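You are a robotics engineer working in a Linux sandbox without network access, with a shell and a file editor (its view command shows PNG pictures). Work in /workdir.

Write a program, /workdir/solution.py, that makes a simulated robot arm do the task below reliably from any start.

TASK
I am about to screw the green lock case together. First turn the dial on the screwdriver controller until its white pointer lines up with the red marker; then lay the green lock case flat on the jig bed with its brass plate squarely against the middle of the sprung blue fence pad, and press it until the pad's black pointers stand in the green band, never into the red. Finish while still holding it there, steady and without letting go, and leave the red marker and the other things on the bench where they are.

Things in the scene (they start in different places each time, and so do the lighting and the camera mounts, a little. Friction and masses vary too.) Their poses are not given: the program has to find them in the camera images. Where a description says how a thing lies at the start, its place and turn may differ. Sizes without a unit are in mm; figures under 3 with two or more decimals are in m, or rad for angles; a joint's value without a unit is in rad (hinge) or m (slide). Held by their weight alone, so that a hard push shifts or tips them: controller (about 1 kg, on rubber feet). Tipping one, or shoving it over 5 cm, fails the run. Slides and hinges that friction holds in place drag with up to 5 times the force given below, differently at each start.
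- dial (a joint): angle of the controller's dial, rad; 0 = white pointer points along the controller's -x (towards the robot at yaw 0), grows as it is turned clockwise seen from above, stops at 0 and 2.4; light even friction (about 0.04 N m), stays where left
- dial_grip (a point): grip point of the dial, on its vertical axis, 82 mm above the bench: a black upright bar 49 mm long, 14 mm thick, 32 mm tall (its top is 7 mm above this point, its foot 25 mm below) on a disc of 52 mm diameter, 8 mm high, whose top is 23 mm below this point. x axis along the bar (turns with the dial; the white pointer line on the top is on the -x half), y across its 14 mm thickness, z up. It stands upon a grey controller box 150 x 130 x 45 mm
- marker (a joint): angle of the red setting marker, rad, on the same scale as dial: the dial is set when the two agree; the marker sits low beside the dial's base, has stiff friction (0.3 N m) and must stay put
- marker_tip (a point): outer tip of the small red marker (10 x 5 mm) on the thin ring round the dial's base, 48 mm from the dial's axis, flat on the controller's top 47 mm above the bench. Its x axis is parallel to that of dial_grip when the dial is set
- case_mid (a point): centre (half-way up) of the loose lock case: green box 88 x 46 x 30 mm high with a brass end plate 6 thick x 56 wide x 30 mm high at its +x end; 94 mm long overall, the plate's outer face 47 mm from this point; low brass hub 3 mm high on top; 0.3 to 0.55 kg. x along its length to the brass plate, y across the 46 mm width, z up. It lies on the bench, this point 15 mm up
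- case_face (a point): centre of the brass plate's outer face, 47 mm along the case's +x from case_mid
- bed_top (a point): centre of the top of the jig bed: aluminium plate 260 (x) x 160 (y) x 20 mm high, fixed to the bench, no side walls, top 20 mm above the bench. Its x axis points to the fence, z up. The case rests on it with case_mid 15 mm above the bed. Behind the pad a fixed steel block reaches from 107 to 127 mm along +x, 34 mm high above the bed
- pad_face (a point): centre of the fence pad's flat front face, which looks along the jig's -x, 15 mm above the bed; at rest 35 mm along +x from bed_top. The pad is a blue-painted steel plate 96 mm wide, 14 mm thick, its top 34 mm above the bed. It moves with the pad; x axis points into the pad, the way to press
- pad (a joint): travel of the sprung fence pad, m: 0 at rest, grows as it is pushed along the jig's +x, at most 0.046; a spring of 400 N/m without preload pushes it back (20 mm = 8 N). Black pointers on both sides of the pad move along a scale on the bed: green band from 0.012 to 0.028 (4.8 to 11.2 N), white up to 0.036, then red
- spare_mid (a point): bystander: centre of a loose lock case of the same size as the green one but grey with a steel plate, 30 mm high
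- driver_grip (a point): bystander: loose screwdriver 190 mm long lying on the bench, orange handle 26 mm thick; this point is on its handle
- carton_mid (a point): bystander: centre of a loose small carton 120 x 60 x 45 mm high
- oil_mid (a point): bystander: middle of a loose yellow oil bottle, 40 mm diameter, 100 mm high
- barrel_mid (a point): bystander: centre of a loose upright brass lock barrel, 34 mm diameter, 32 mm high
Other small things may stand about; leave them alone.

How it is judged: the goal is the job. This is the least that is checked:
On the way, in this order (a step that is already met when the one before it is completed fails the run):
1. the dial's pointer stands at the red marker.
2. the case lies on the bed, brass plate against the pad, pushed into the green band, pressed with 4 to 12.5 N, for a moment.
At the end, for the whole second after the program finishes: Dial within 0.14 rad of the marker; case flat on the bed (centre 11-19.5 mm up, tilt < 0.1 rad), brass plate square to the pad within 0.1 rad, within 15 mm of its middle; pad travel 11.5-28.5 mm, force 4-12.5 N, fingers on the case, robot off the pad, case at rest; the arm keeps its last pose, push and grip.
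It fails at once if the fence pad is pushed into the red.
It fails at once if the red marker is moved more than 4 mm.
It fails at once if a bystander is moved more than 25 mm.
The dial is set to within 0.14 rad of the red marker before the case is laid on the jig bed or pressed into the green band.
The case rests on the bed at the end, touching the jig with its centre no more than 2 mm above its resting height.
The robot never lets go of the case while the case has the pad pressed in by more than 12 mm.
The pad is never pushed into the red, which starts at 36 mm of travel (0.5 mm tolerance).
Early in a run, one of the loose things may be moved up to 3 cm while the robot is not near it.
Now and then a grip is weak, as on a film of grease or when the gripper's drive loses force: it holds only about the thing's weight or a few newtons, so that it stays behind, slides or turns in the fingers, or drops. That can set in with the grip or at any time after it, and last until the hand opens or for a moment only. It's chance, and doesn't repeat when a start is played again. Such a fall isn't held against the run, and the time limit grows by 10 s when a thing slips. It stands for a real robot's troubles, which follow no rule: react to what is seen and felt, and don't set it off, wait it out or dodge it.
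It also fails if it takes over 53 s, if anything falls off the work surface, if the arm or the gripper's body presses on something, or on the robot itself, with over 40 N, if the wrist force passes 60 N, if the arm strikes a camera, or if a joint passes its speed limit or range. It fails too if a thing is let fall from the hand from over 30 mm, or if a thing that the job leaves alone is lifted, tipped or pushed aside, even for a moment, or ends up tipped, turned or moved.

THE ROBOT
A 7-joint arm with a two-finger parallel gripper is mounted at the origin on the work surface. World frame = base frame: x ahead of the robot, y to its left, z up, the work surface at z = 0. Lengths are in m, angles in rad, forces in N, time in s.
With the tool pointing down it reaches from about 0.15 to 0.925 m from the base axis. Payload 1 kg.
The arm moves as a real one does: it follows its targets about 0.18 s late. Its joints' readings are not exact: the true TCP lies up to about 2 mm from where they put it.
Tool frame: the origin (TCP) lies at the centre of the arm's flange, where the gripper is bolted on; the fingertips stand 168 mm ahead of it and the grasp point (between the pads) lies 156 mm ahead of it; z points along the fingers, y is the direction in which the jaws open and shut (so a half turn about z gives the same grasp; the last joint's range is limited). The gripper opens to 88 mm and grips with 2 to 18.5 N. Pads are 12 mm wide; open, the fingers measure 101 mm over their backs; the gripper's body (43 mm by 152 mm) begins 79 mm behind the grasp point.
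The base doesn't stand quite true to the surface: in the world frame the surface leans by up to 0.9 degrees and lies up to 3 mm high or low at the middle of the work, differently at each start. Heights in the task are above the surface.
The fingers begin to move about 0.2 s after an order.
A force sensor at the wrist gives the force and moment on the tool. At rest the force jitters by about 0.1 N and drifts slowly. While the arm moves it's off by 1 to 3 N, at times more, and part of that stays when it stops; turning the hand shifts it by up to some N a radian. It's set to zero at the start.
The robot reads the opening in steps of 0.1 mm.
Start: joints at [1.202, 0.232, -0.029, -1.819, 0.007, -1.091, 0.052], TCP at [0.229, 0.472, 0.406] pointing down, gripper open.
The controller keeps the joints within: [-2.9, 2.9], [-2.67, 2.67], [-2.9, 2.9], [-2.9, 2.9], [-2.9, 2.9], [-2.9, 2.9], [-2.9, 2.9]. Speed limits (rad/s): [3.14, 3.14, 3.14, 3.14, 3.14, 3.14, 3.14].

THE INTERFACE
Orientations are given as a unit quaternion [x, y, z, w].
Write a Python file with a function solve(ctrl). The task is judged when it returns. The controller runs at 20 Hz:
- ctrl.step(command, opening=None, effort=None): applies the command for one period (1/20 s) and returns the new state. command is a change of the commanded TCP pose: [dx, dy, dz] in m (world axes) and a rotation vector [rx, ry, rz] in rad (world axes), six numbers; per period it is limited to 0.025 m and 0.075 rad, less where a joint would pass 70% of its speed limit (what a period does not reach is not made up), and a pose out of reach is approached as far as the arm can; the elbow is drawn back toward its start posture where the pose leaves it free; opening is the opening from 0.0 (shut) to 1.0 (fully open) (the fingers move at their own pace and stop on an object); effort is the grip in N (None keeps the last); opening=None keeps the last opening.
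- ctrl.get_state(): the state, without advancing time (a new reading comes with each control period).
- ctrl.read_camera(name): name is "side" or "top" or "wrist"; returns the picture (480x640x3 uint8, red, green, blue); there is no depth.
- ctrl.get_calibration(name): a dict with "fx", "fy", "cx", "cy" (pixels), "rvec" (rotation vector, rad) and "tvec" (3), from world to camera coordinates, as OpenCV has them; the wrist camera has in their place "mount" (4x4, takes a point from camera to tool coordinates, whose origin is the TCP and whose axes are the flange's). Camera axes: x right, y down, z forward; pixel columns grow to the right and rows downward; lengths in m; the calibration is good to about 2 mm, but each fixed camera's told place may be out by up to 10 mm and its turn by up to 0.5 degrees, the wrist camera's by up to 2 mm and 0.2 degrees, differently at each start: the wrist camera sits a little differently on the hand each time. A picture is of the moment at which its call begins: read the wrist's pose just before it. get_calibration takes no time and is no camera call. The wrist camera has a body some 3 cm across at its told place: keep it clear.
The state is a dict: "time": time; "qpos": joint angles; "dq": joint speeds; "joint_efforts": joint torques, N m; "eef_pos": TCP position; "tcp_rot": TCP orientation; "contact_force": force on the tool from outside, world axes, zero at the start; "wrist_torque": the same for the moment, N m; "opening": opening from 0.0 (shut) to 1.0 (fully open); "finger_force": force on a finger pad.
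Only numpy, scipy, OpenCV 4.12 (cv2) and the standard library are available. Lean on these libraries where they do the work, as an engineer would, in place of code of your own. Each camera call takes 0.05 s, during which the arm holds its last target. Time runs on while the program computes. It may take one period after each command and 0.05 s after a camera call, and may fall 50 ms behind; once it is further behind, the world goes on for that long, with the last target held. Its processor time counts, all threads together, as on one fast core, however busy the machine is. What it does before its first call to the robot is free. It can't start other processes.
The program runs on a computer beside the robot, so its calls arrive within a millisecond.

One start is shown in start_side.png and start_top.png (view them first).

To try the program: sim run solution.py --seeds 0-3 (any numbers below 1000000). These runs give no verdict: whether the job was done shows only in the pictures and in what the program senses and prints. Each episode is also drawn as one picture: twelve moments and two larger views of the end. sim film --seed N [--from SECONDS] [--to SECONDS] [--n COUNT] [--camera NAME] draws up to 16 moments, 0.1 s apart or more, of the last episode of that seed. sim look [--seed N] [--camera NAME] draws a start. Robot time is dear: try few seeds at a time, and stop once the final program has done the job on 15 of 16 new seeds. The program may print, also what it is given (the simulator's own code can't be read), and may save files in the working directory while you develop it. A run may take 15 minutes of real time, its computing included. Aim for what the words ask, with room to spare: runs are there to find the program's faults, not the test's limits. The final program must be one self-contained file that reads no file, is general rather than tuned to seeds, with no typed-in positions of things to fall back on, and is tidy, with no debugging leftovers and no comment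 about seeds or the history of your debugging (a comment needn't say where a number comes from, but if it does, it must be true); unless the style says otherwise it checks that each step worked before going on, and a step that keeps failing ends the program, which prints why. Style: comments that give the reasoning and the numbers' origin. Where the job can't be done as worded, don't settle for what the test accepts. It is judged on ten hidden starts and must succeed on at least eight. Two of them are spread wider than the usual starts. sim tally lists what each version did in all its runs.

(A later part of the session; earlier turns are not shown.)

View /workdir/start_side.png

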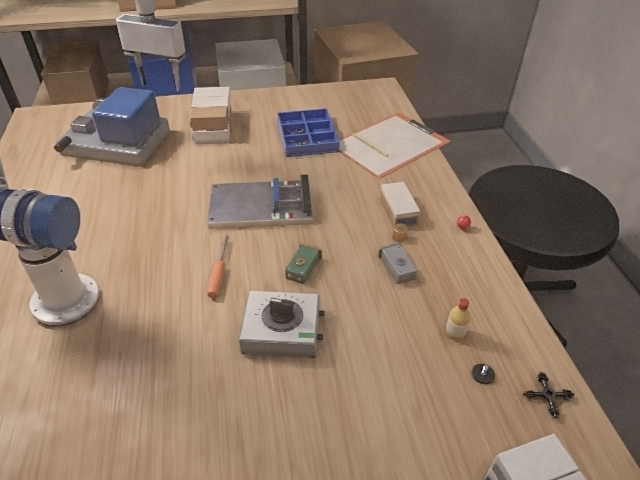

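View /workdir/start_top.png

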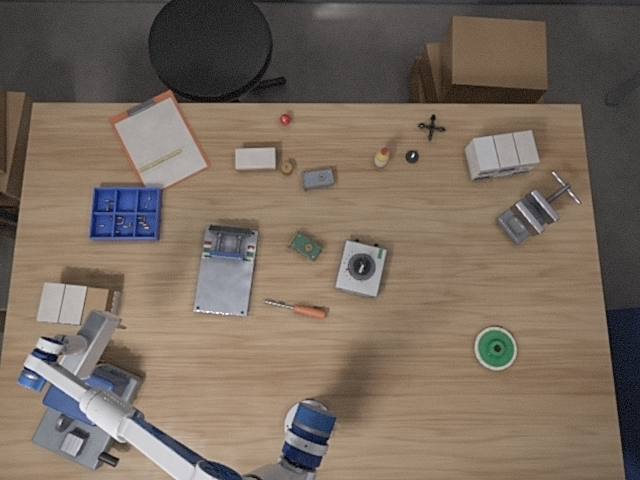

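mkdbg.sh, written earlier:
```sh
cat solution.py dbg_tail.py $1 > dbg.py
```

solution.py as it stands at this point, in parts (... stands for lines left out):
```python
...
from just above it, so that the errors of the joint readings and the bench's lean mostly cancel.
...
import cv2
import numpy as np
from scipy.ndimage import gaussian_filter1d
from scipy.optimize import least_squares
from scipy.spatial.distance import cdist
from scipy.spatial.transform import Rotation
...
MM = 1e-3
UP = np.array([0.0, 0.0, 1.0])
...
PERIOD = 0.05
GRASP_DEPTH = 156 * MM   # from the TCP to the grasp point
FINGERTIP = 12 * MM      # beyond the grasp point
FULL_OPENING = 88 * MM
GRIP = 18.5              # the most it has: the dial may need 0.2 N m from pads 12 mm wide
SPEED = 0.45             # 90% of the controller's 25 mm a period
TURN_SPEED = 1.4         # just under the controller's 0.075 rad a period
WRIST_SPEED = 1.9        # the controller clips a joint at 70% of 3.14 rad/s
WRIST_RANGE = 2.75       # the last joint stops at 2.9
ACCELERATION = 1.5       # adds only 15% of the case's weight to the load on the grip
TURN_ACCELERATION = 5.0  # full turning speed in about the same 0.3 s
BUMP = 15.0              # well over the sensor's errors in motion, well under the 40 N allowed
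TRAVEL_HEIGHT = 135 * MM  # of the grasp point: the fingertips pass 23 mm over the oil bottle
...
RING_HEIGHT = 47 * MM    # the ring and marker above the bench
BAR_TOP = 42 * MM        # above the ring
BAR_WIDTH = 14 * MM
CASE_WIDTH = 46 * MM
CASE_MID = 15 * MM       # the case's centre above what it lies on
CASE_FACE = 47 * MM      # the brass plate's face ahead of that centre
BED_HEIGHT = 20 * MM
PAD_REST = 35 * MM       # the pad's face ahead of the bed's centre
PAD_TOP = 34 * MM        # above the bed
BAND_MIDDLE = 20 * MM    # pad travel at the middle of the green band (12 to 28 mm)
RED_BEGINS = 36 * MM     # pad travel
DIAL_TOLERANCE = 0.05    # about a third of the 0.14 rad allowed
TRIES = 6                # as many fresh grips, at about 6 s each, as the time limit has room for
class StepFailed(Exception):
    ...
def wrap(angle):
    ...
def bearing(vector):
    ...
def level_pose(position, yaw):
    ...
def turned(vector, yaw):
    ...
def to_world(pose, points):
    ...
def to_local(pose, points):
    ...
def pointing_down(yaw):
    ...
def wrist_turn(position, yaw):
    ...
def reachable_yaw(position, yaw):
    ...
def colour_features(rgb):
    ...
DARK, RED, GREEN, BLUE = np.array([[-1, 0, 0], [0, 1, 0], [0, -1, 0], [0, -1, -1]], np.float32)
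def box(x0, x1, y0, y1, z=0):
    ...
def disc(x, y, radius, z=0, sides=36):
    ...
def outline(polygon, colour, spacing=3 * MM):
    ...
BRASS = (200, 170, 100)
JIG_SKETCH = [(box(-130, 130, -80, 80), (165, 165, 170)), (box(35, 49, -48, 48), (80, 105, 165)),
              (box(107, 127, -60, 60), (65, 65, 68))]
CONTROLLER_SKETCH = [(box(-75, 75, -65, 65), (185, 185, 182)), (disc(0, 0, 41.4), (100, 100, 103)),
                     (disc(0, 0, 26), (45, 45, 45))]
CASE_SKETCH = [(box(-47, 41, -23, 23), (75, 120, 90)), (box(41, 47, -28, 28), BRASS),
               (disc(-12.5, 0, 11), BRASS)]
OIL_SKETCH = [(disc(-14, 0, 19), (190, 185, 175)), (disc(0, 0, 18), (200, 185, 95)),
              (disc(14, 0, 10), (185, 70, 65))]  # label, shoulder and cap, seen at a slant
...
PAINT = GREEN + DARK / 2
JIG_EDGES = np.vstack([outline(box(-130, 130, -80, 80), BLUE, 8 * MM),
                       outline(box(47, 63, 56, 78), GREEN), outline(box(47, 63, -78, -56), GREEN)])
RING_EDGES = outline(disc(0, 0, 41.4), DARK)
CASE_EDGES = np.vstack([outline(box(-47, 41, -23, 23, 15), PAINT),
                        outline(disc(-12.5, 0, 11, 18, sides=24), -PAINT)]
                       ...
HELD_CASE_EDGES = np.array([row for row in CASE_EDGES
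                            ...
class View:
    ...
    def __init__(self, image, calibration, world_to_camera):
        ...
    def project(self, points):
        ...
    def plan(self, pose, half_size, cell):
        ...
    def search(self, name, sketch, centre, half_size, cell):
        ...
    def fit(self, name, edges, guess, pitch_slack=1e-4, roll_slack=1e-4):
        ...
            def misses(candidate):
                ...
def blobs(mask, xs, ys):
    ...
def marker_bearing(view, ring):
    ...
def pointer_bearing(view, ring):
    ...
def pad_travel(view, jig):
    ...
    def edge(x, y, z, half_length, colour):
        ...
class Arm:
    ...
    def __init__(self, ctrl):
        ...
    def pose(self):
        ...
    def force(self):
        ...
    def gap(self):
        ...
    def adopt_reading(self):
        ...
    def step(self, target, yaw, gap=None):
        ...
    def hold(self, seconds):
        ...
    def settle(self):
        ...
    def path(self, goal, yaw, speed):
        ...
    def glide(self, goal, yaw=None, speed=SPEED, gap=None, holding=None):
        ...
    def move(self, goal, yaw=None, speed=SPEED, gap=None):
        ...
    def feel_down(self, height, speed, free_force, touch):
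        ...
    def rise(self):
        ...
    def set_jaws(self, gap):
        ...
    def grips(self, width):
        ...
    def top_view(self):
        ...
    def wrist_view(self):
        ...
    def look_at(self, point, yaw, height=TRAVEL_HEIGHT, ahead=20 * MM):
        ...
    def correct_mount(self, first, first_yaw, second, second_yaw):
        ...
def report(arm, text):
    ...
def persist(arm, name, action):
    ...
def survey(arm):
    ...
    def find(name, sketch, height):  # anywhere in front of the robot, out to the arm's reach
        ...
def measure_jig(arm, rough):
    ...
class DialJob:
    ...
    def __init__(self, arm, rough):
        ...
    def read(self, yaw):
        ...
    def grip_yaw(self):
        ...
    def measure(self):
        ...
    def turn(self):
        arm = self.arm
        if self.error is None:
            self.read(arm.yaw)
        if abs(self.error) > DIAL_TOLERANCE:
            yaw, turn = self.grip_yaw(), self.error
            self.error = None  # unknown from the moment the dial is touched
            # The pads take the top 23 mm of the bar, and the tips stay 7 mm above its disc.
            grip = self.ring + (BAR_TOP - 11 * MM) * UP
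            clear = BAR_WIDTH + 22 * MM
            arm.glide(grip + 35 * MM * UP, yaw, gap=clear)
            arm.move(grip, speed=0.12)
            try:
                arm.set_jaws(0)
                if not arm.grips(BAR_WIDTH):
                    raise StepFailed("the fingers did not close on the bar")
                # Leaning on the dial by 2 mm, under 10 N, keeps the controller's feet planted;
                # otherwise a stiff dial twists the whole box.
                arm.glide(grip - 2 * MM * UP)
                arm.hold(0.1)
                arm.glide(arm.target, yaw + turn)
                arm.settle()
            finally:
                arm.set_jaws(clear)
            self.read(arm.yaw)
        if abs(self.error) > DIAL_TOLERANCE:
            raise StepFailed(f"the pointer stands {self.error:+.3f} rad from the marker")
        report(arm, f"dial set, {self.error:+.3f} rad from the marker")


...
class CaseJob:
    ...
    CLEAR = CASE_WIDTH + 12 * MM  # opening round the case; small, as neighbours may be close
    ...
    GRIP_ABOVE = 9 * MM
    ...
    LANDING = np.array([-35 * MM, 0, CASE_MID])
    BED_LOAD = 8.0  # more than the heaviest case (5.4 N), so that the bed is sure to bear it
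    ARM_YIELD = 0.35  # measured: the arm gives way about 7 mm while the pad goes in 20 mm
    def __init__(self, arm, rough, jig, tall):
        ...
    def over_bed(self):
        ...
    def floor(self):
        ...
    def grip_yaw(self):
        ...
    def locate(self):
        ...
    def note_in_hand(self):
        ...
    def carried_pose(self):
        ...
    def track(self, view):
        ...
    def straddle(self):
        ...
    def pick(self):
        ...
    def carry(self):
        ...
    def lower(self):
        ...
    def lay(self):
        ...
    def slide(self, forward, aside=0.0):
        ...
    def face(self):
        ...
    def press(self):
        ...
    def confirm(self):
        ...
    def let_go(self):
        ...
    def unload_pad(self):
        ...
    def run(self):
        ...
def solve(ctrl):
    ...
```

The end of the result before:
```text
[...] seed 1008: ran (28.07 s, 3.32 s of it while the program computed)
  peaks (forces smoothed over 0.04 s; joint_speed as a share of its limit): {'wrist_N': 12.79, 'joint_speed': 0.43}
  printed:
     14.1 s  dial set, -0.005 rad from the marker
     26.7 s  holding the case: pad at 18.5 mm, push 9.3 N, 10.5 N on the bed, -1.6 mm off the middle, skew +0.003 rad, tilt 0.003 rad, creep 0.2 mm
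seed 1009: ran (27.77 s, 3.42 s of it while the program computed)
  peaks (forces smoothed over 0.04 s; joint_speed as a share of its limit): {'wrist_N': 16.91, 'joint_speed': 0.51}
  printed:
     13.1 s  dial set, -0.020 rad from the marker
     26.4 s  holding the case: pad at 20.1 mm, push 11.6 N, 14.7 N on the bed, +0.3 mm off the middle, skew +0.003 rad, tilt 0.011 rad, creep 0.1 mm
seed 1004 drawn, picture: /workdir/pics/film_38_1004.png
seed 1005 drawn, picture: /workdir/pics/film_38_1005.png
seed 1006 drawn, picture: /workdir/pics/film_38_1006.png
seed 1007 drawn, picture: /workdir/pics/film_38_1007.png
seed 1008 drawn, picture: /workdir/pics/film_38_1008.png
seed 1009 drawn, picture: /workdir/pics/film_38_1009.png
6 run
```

```bash
cd /workdir; sim run solution.py --seeds 1010-1015 | grep -v drawn; python3 - <<'E'
import cv2,glob,numpy as np
A=[];B=[]
for s in range(1000,1016):
    f=cv2.imread(glob.glob(f'pics/film_*_{s}.png')[0])
    A.append(cv2.resize(f[675:,:600],(400,300)))
    a,b=f[:225,:300],f[450:675,900:]
    g=lambda x:cv2.cvtColor(x,cv2.COLOR_BGR2GRAY)
    B.append(cv2.resize(cv2.merge([g(b),g(b),g(a)])[45:215,70:290],(462,357),interpolation=cv2.INTER_CUBIC))
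for n,L in(('m.png',A),('m2.png',B)): cv2.imwrite(n,np.vstack([np.hstack(L[i:i+4]) for i in range(0,16,4)]))
E
sim tally
```

View /workdir/m.png

View /workdir/m2.png

```text
seed 1010: ran (38.04 s, 3.84 s of it while the program computed)
  peaks (forces smoothed over 0.04 s; joint_speed as a share of its limit): {'wrist_N': 12.77, 'joint_speed': 0.54}
  printed:
     14.2 s  dial set, -0.004 rad from the marker
     36.7 s  holding the case: pad at 19.1 mm, push 9.3 N, 8.5 N on the bed, -1.2 mm off the middle, skew -0.005 rad, tilt 0.003 rad, creep 0.0 mm
seed 1011: ran (32.92 s, 3.97 s of it while the program computed)
  peaks (forces smoothed over 0.04 s; joint_speed as a share of its limit): {'wrist_N': 16.28, 'joint_speed': 0.61}
  printed:
     14.4 s  dial set, -0.012 rad from the marker
     19.6 s  pressing the case: the grip has lost its force
     31.6 s  holding the case: pad at 19.4 mm, push 10.4 N, 12.6 N on the bed, -2.1 mm off the middle, skew -0.000 rad, tilt 0.006 rad, creep 0.3 mm
seed 1012: ran (28.84 s, 3.64 s of it while the program computed)
  peaks (forces smoothed over 0.04 s; joint_speed as a share of its limit): {'wrist_N': 13.83, 'joint_speed': 0.41}
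  printed:
     13.3 s  dial set, -0.014 rad from the marker
     27.5 s  holding the case: pad at 20.1 mm, push 10.2 N, 10.8 N on the bed, -0.0 mm off the middle, skew +0.002 rad, tilt 0.018 rad, creep 0.2 mm
seed 1013: ran (26.14 s, 3.69 s of it while the program computed)
  peaks (forces smoothed over 0.04 s; joint_speed as a share of its limit): {'wrist_N': 13.31, 'joint_speed': 0.42}
  printed:
     13.6 s  dial set, -0.012 rad from the marker
     24.8 s  holding the case: pad at 20.3 mm, push 9.6 N, 11.2 N on the bed, +0.6 mm off the middle, skew +0.002 rad, tilt 0.020 rad, creep 0.0 mm
seed 1014: ran (38.64 s, 3.79 s of it while the program computed)
  peaks (forces smoothed over 0.04 s; joint_speed as a share of its limit): {'wrist_N': 12.76, 'joint_speed': 0.59}
  printed:
     14.2 s  dial set, -0.003 rad from the marker
     37.3 s  holding the case: pad at 18.1 mm, push 9.2 N, 9.1 N on the bed, -2.6 mm off the middle, skew -0.004 rad, tilt 0.006 rad, creep 0.1 mm
seed 1015: ran (28.1 s, 3.7 s of it while the program computed)
  peaks (forces smoothed over 0.04 s; joint_speed as a share of its limit): {'wrist_N': 22.58, 'joint_speed': 0.59}
  printed:
     14.4 s  dial set, -0.008 rad from the marker
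     26.8 s  holding the case: pad at 22.5 mm, push 11.5 N, 14.6 N on the bed, -1.0 mm off the middle, skew +0.003 rad, tilt 0.004 rad, creep 0.3 mm
6 run
version 1, probe0.py: 2 runs, on seeds 0-1; peak wrist force 0 N, highest fall 0 mm, largest shift of a thing to be left alone 0 mm
version 2, probe1.py: 3 runs, on seeds 0-1,19; peak wrist force 1 N, highest fall 0 mm, largest shift of a thing to be left alone 0 mm
version 3, dbg.py: 1 runs, on seeds 0; peak wrist force 11 N, highest fall 0 mm, largest shift of a thing to be left alone 0 mm
version 4, dbg.py: 1 runs, on seeds 0; peak wrist force 11 N, highest fall 0 mm, largest shift of a thing to be left alone 0 mm
version 5, dbg.py: 1 runs, on seeds 1; peak wrist force 16 N, highest fall 0 mm, largest shift of a thing to be left alone 0 mm
version 6, dbg.py: 4 runs, on seeds 24-27; peak wrist force 30 N, highest fall 18 mm, largest shift of a thing to be left alone 2 mm
version 7, dbg.py: 4 runs, on seeds 24-27; peak wrist force 59 N, highest fall 19 mm, largest shift of a thing to be left alone 48 mm
version 8, dbg.py: 5 runs, on seeds 0-1,24-26; peak wrist force 16 N, highest fall 24 mm, largest shift of a thing to be left alone 24 mm
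version 9, dbg.py: 4 runs, on seeds 8,23,34,39; peak wrist force 15 N, highest fall 0 mm, largest shift of a thing to be left alone 0 mm
version 10, dbg.py: 3 runs, on seeds 8,24,27; peak wrist force 14 N, highest fall 5 mm, largest shift of a thing to be left alone 0 mm
version 11, solution.py as it stands: 16 runs, on seeds 1000-1015; peak wrist force 23 N, highest fall 0 mm, largest shift of a thing to be left alone 0 mm
```

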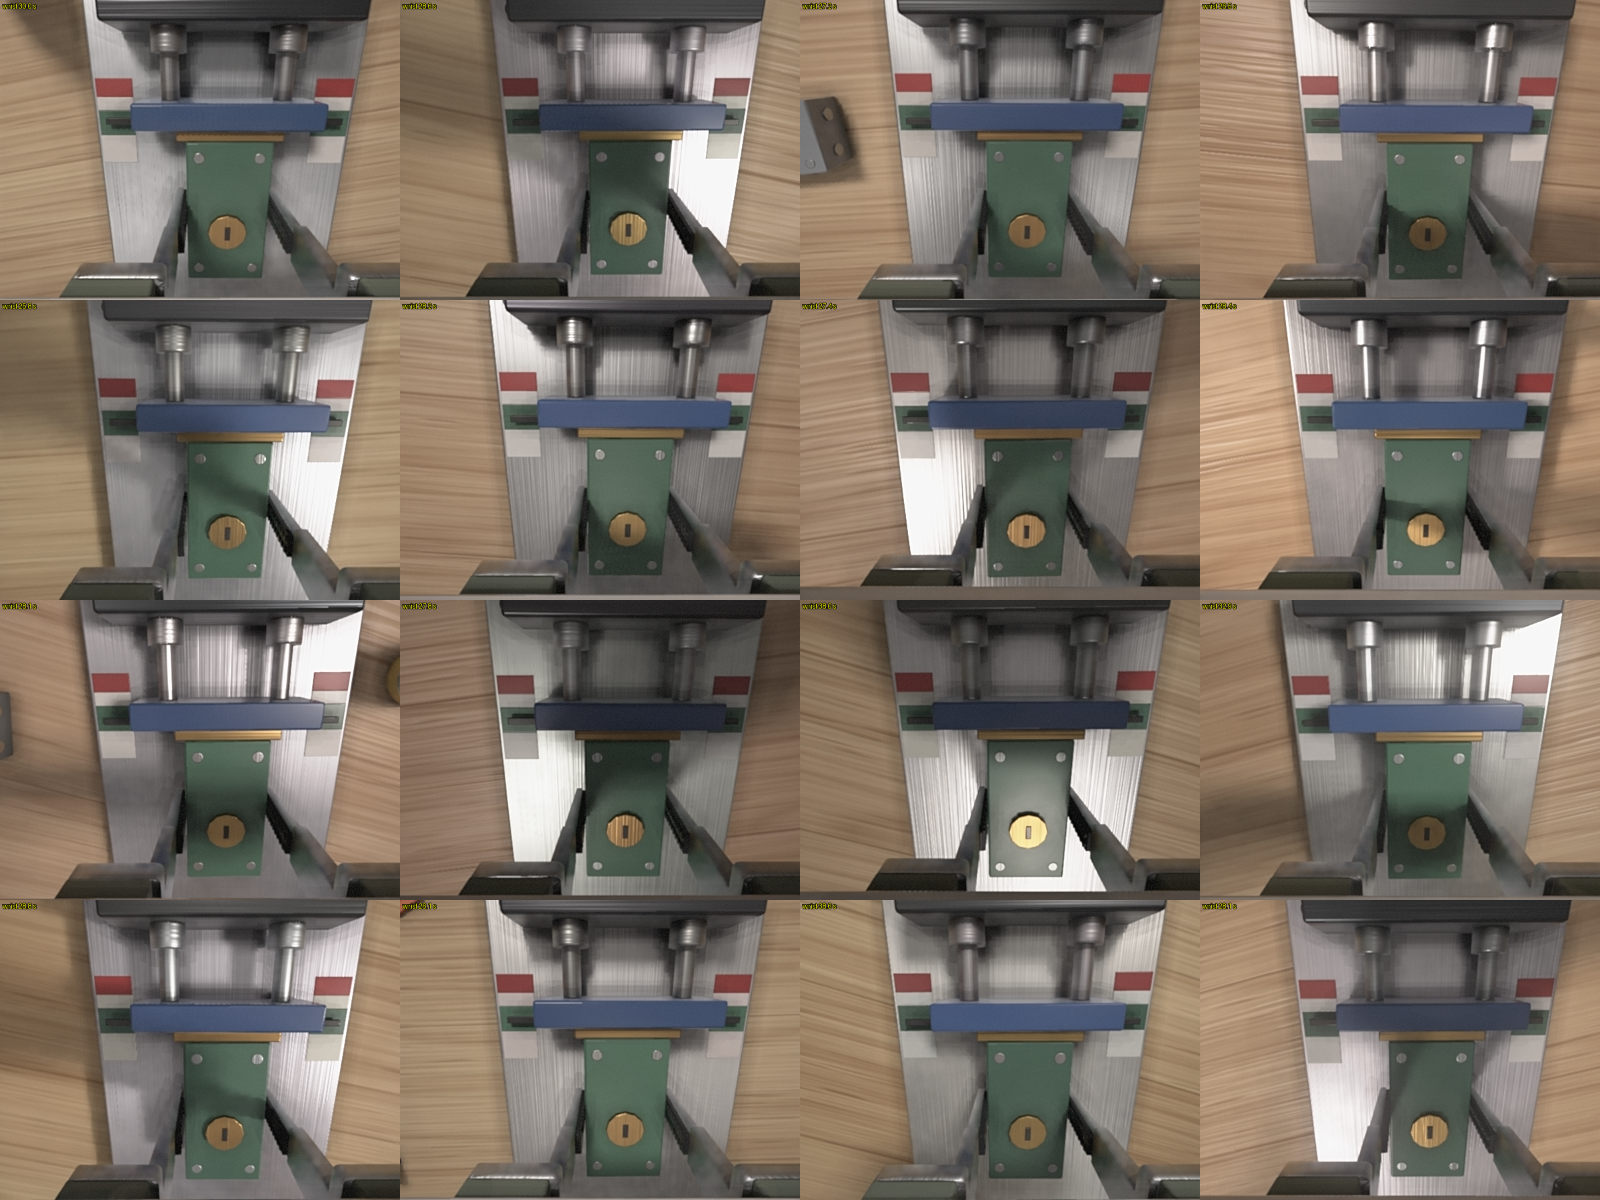

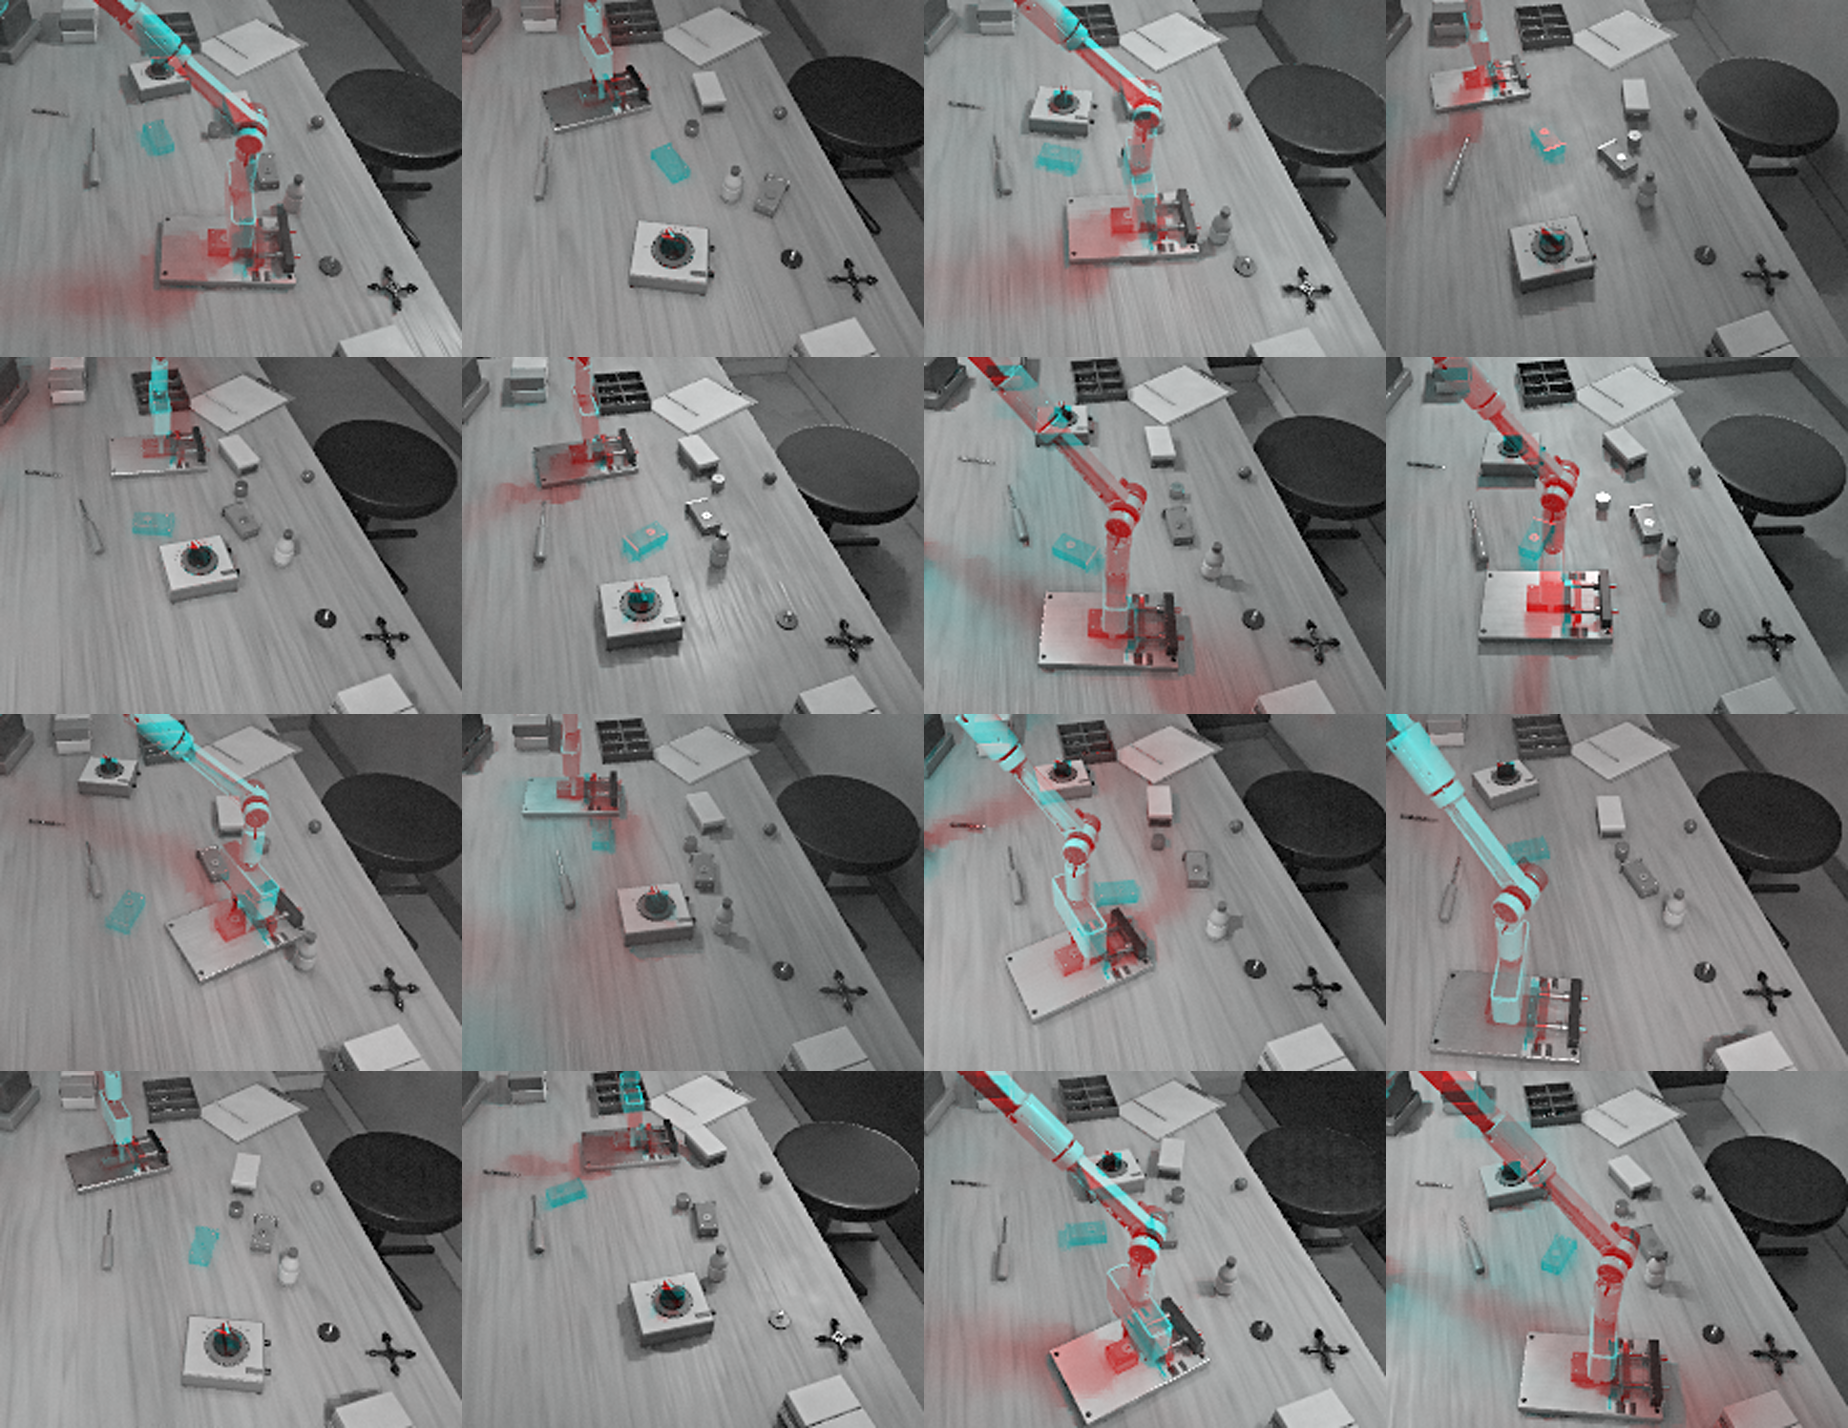

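```bash
cd /workdir; python3 - <<'E'
import pickle,glob,numpy as np
for g in glob.glob('d/run_*'):
    log,pics,ev=pickle.load(open(g,'rb'));tp=[t for t,k,x in ev if k=='pick'][0]
    print(g,'dial Fz max',round(max(s['contact_force'][2] for _,_,s in log if s['time']<tp),1))
E
mkdir -p dev; mv d t?.py t10.py base.py probe?.py dbg*.py inj*.py extra.py ed.py show.py mkdbg.sh m.png m2.png dev/; rm -rf __pycache__; ls; grep -nE "seed|open\(|pickle" solution.py; sim tally | tail -1
```

```text
d/run_8311.pkl dial Fz max 9.9
d/run_27122.pkl dial Fz max 8.8
d/run_27068.pkl dial Fz max 9.9
d/run_37440.pkl dial Fz max 8.3
d/run_24046.pkl dial Fz max 8.2
d/run_12801.pkl dial Fz max 9.1
d/run_29598.pkl dial Fz max 11.6
d/run_11431.pkl dial Fz max 8.6
d/run_1373.pkl dial Fz max 15.1
d/run_25639.pkl dial Fz max 8.7
dev
pics
solution.py
start_side.png
start_top.png
version 11, solution.py as it stands: 16 runs, on seeds 1000-1015; peak wrist force 23 N, highest fall 0 mm, largest shift of a thing to be left alone 0 mm
```

```bash
cd /workdir; cp solution.py dev/tested.py; python3 - <<'E'
import ast
s=open('solution.py').read()
t=s.replace("""by 2 mm, under 10 N, keeps the controller's feet planted;
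                # otherwise""","""by 2 mm (measured: 8 to 15 N) keeps the controller's feet
                # planted; otherwise""")
assert t!=s and ast.dump(ast.parse(s))==ast.dump(ast.parse(t)); open('solution.py','w').write(t)
E
diff dev/tested.py solution.py
```

```text
570,571c570,571
<                 # Leaning on the dial by 2 mm, under 10 N, keeps the controller's feet planted;
<                 # otherwise a stiff dial twists the whole box.
---
>                 # Leaning on the dial by 2 mm (measured: 8 to 15 N) keeps the controller's feet
>                 # planted; otherwise a stiff dial twists the whole box.
```

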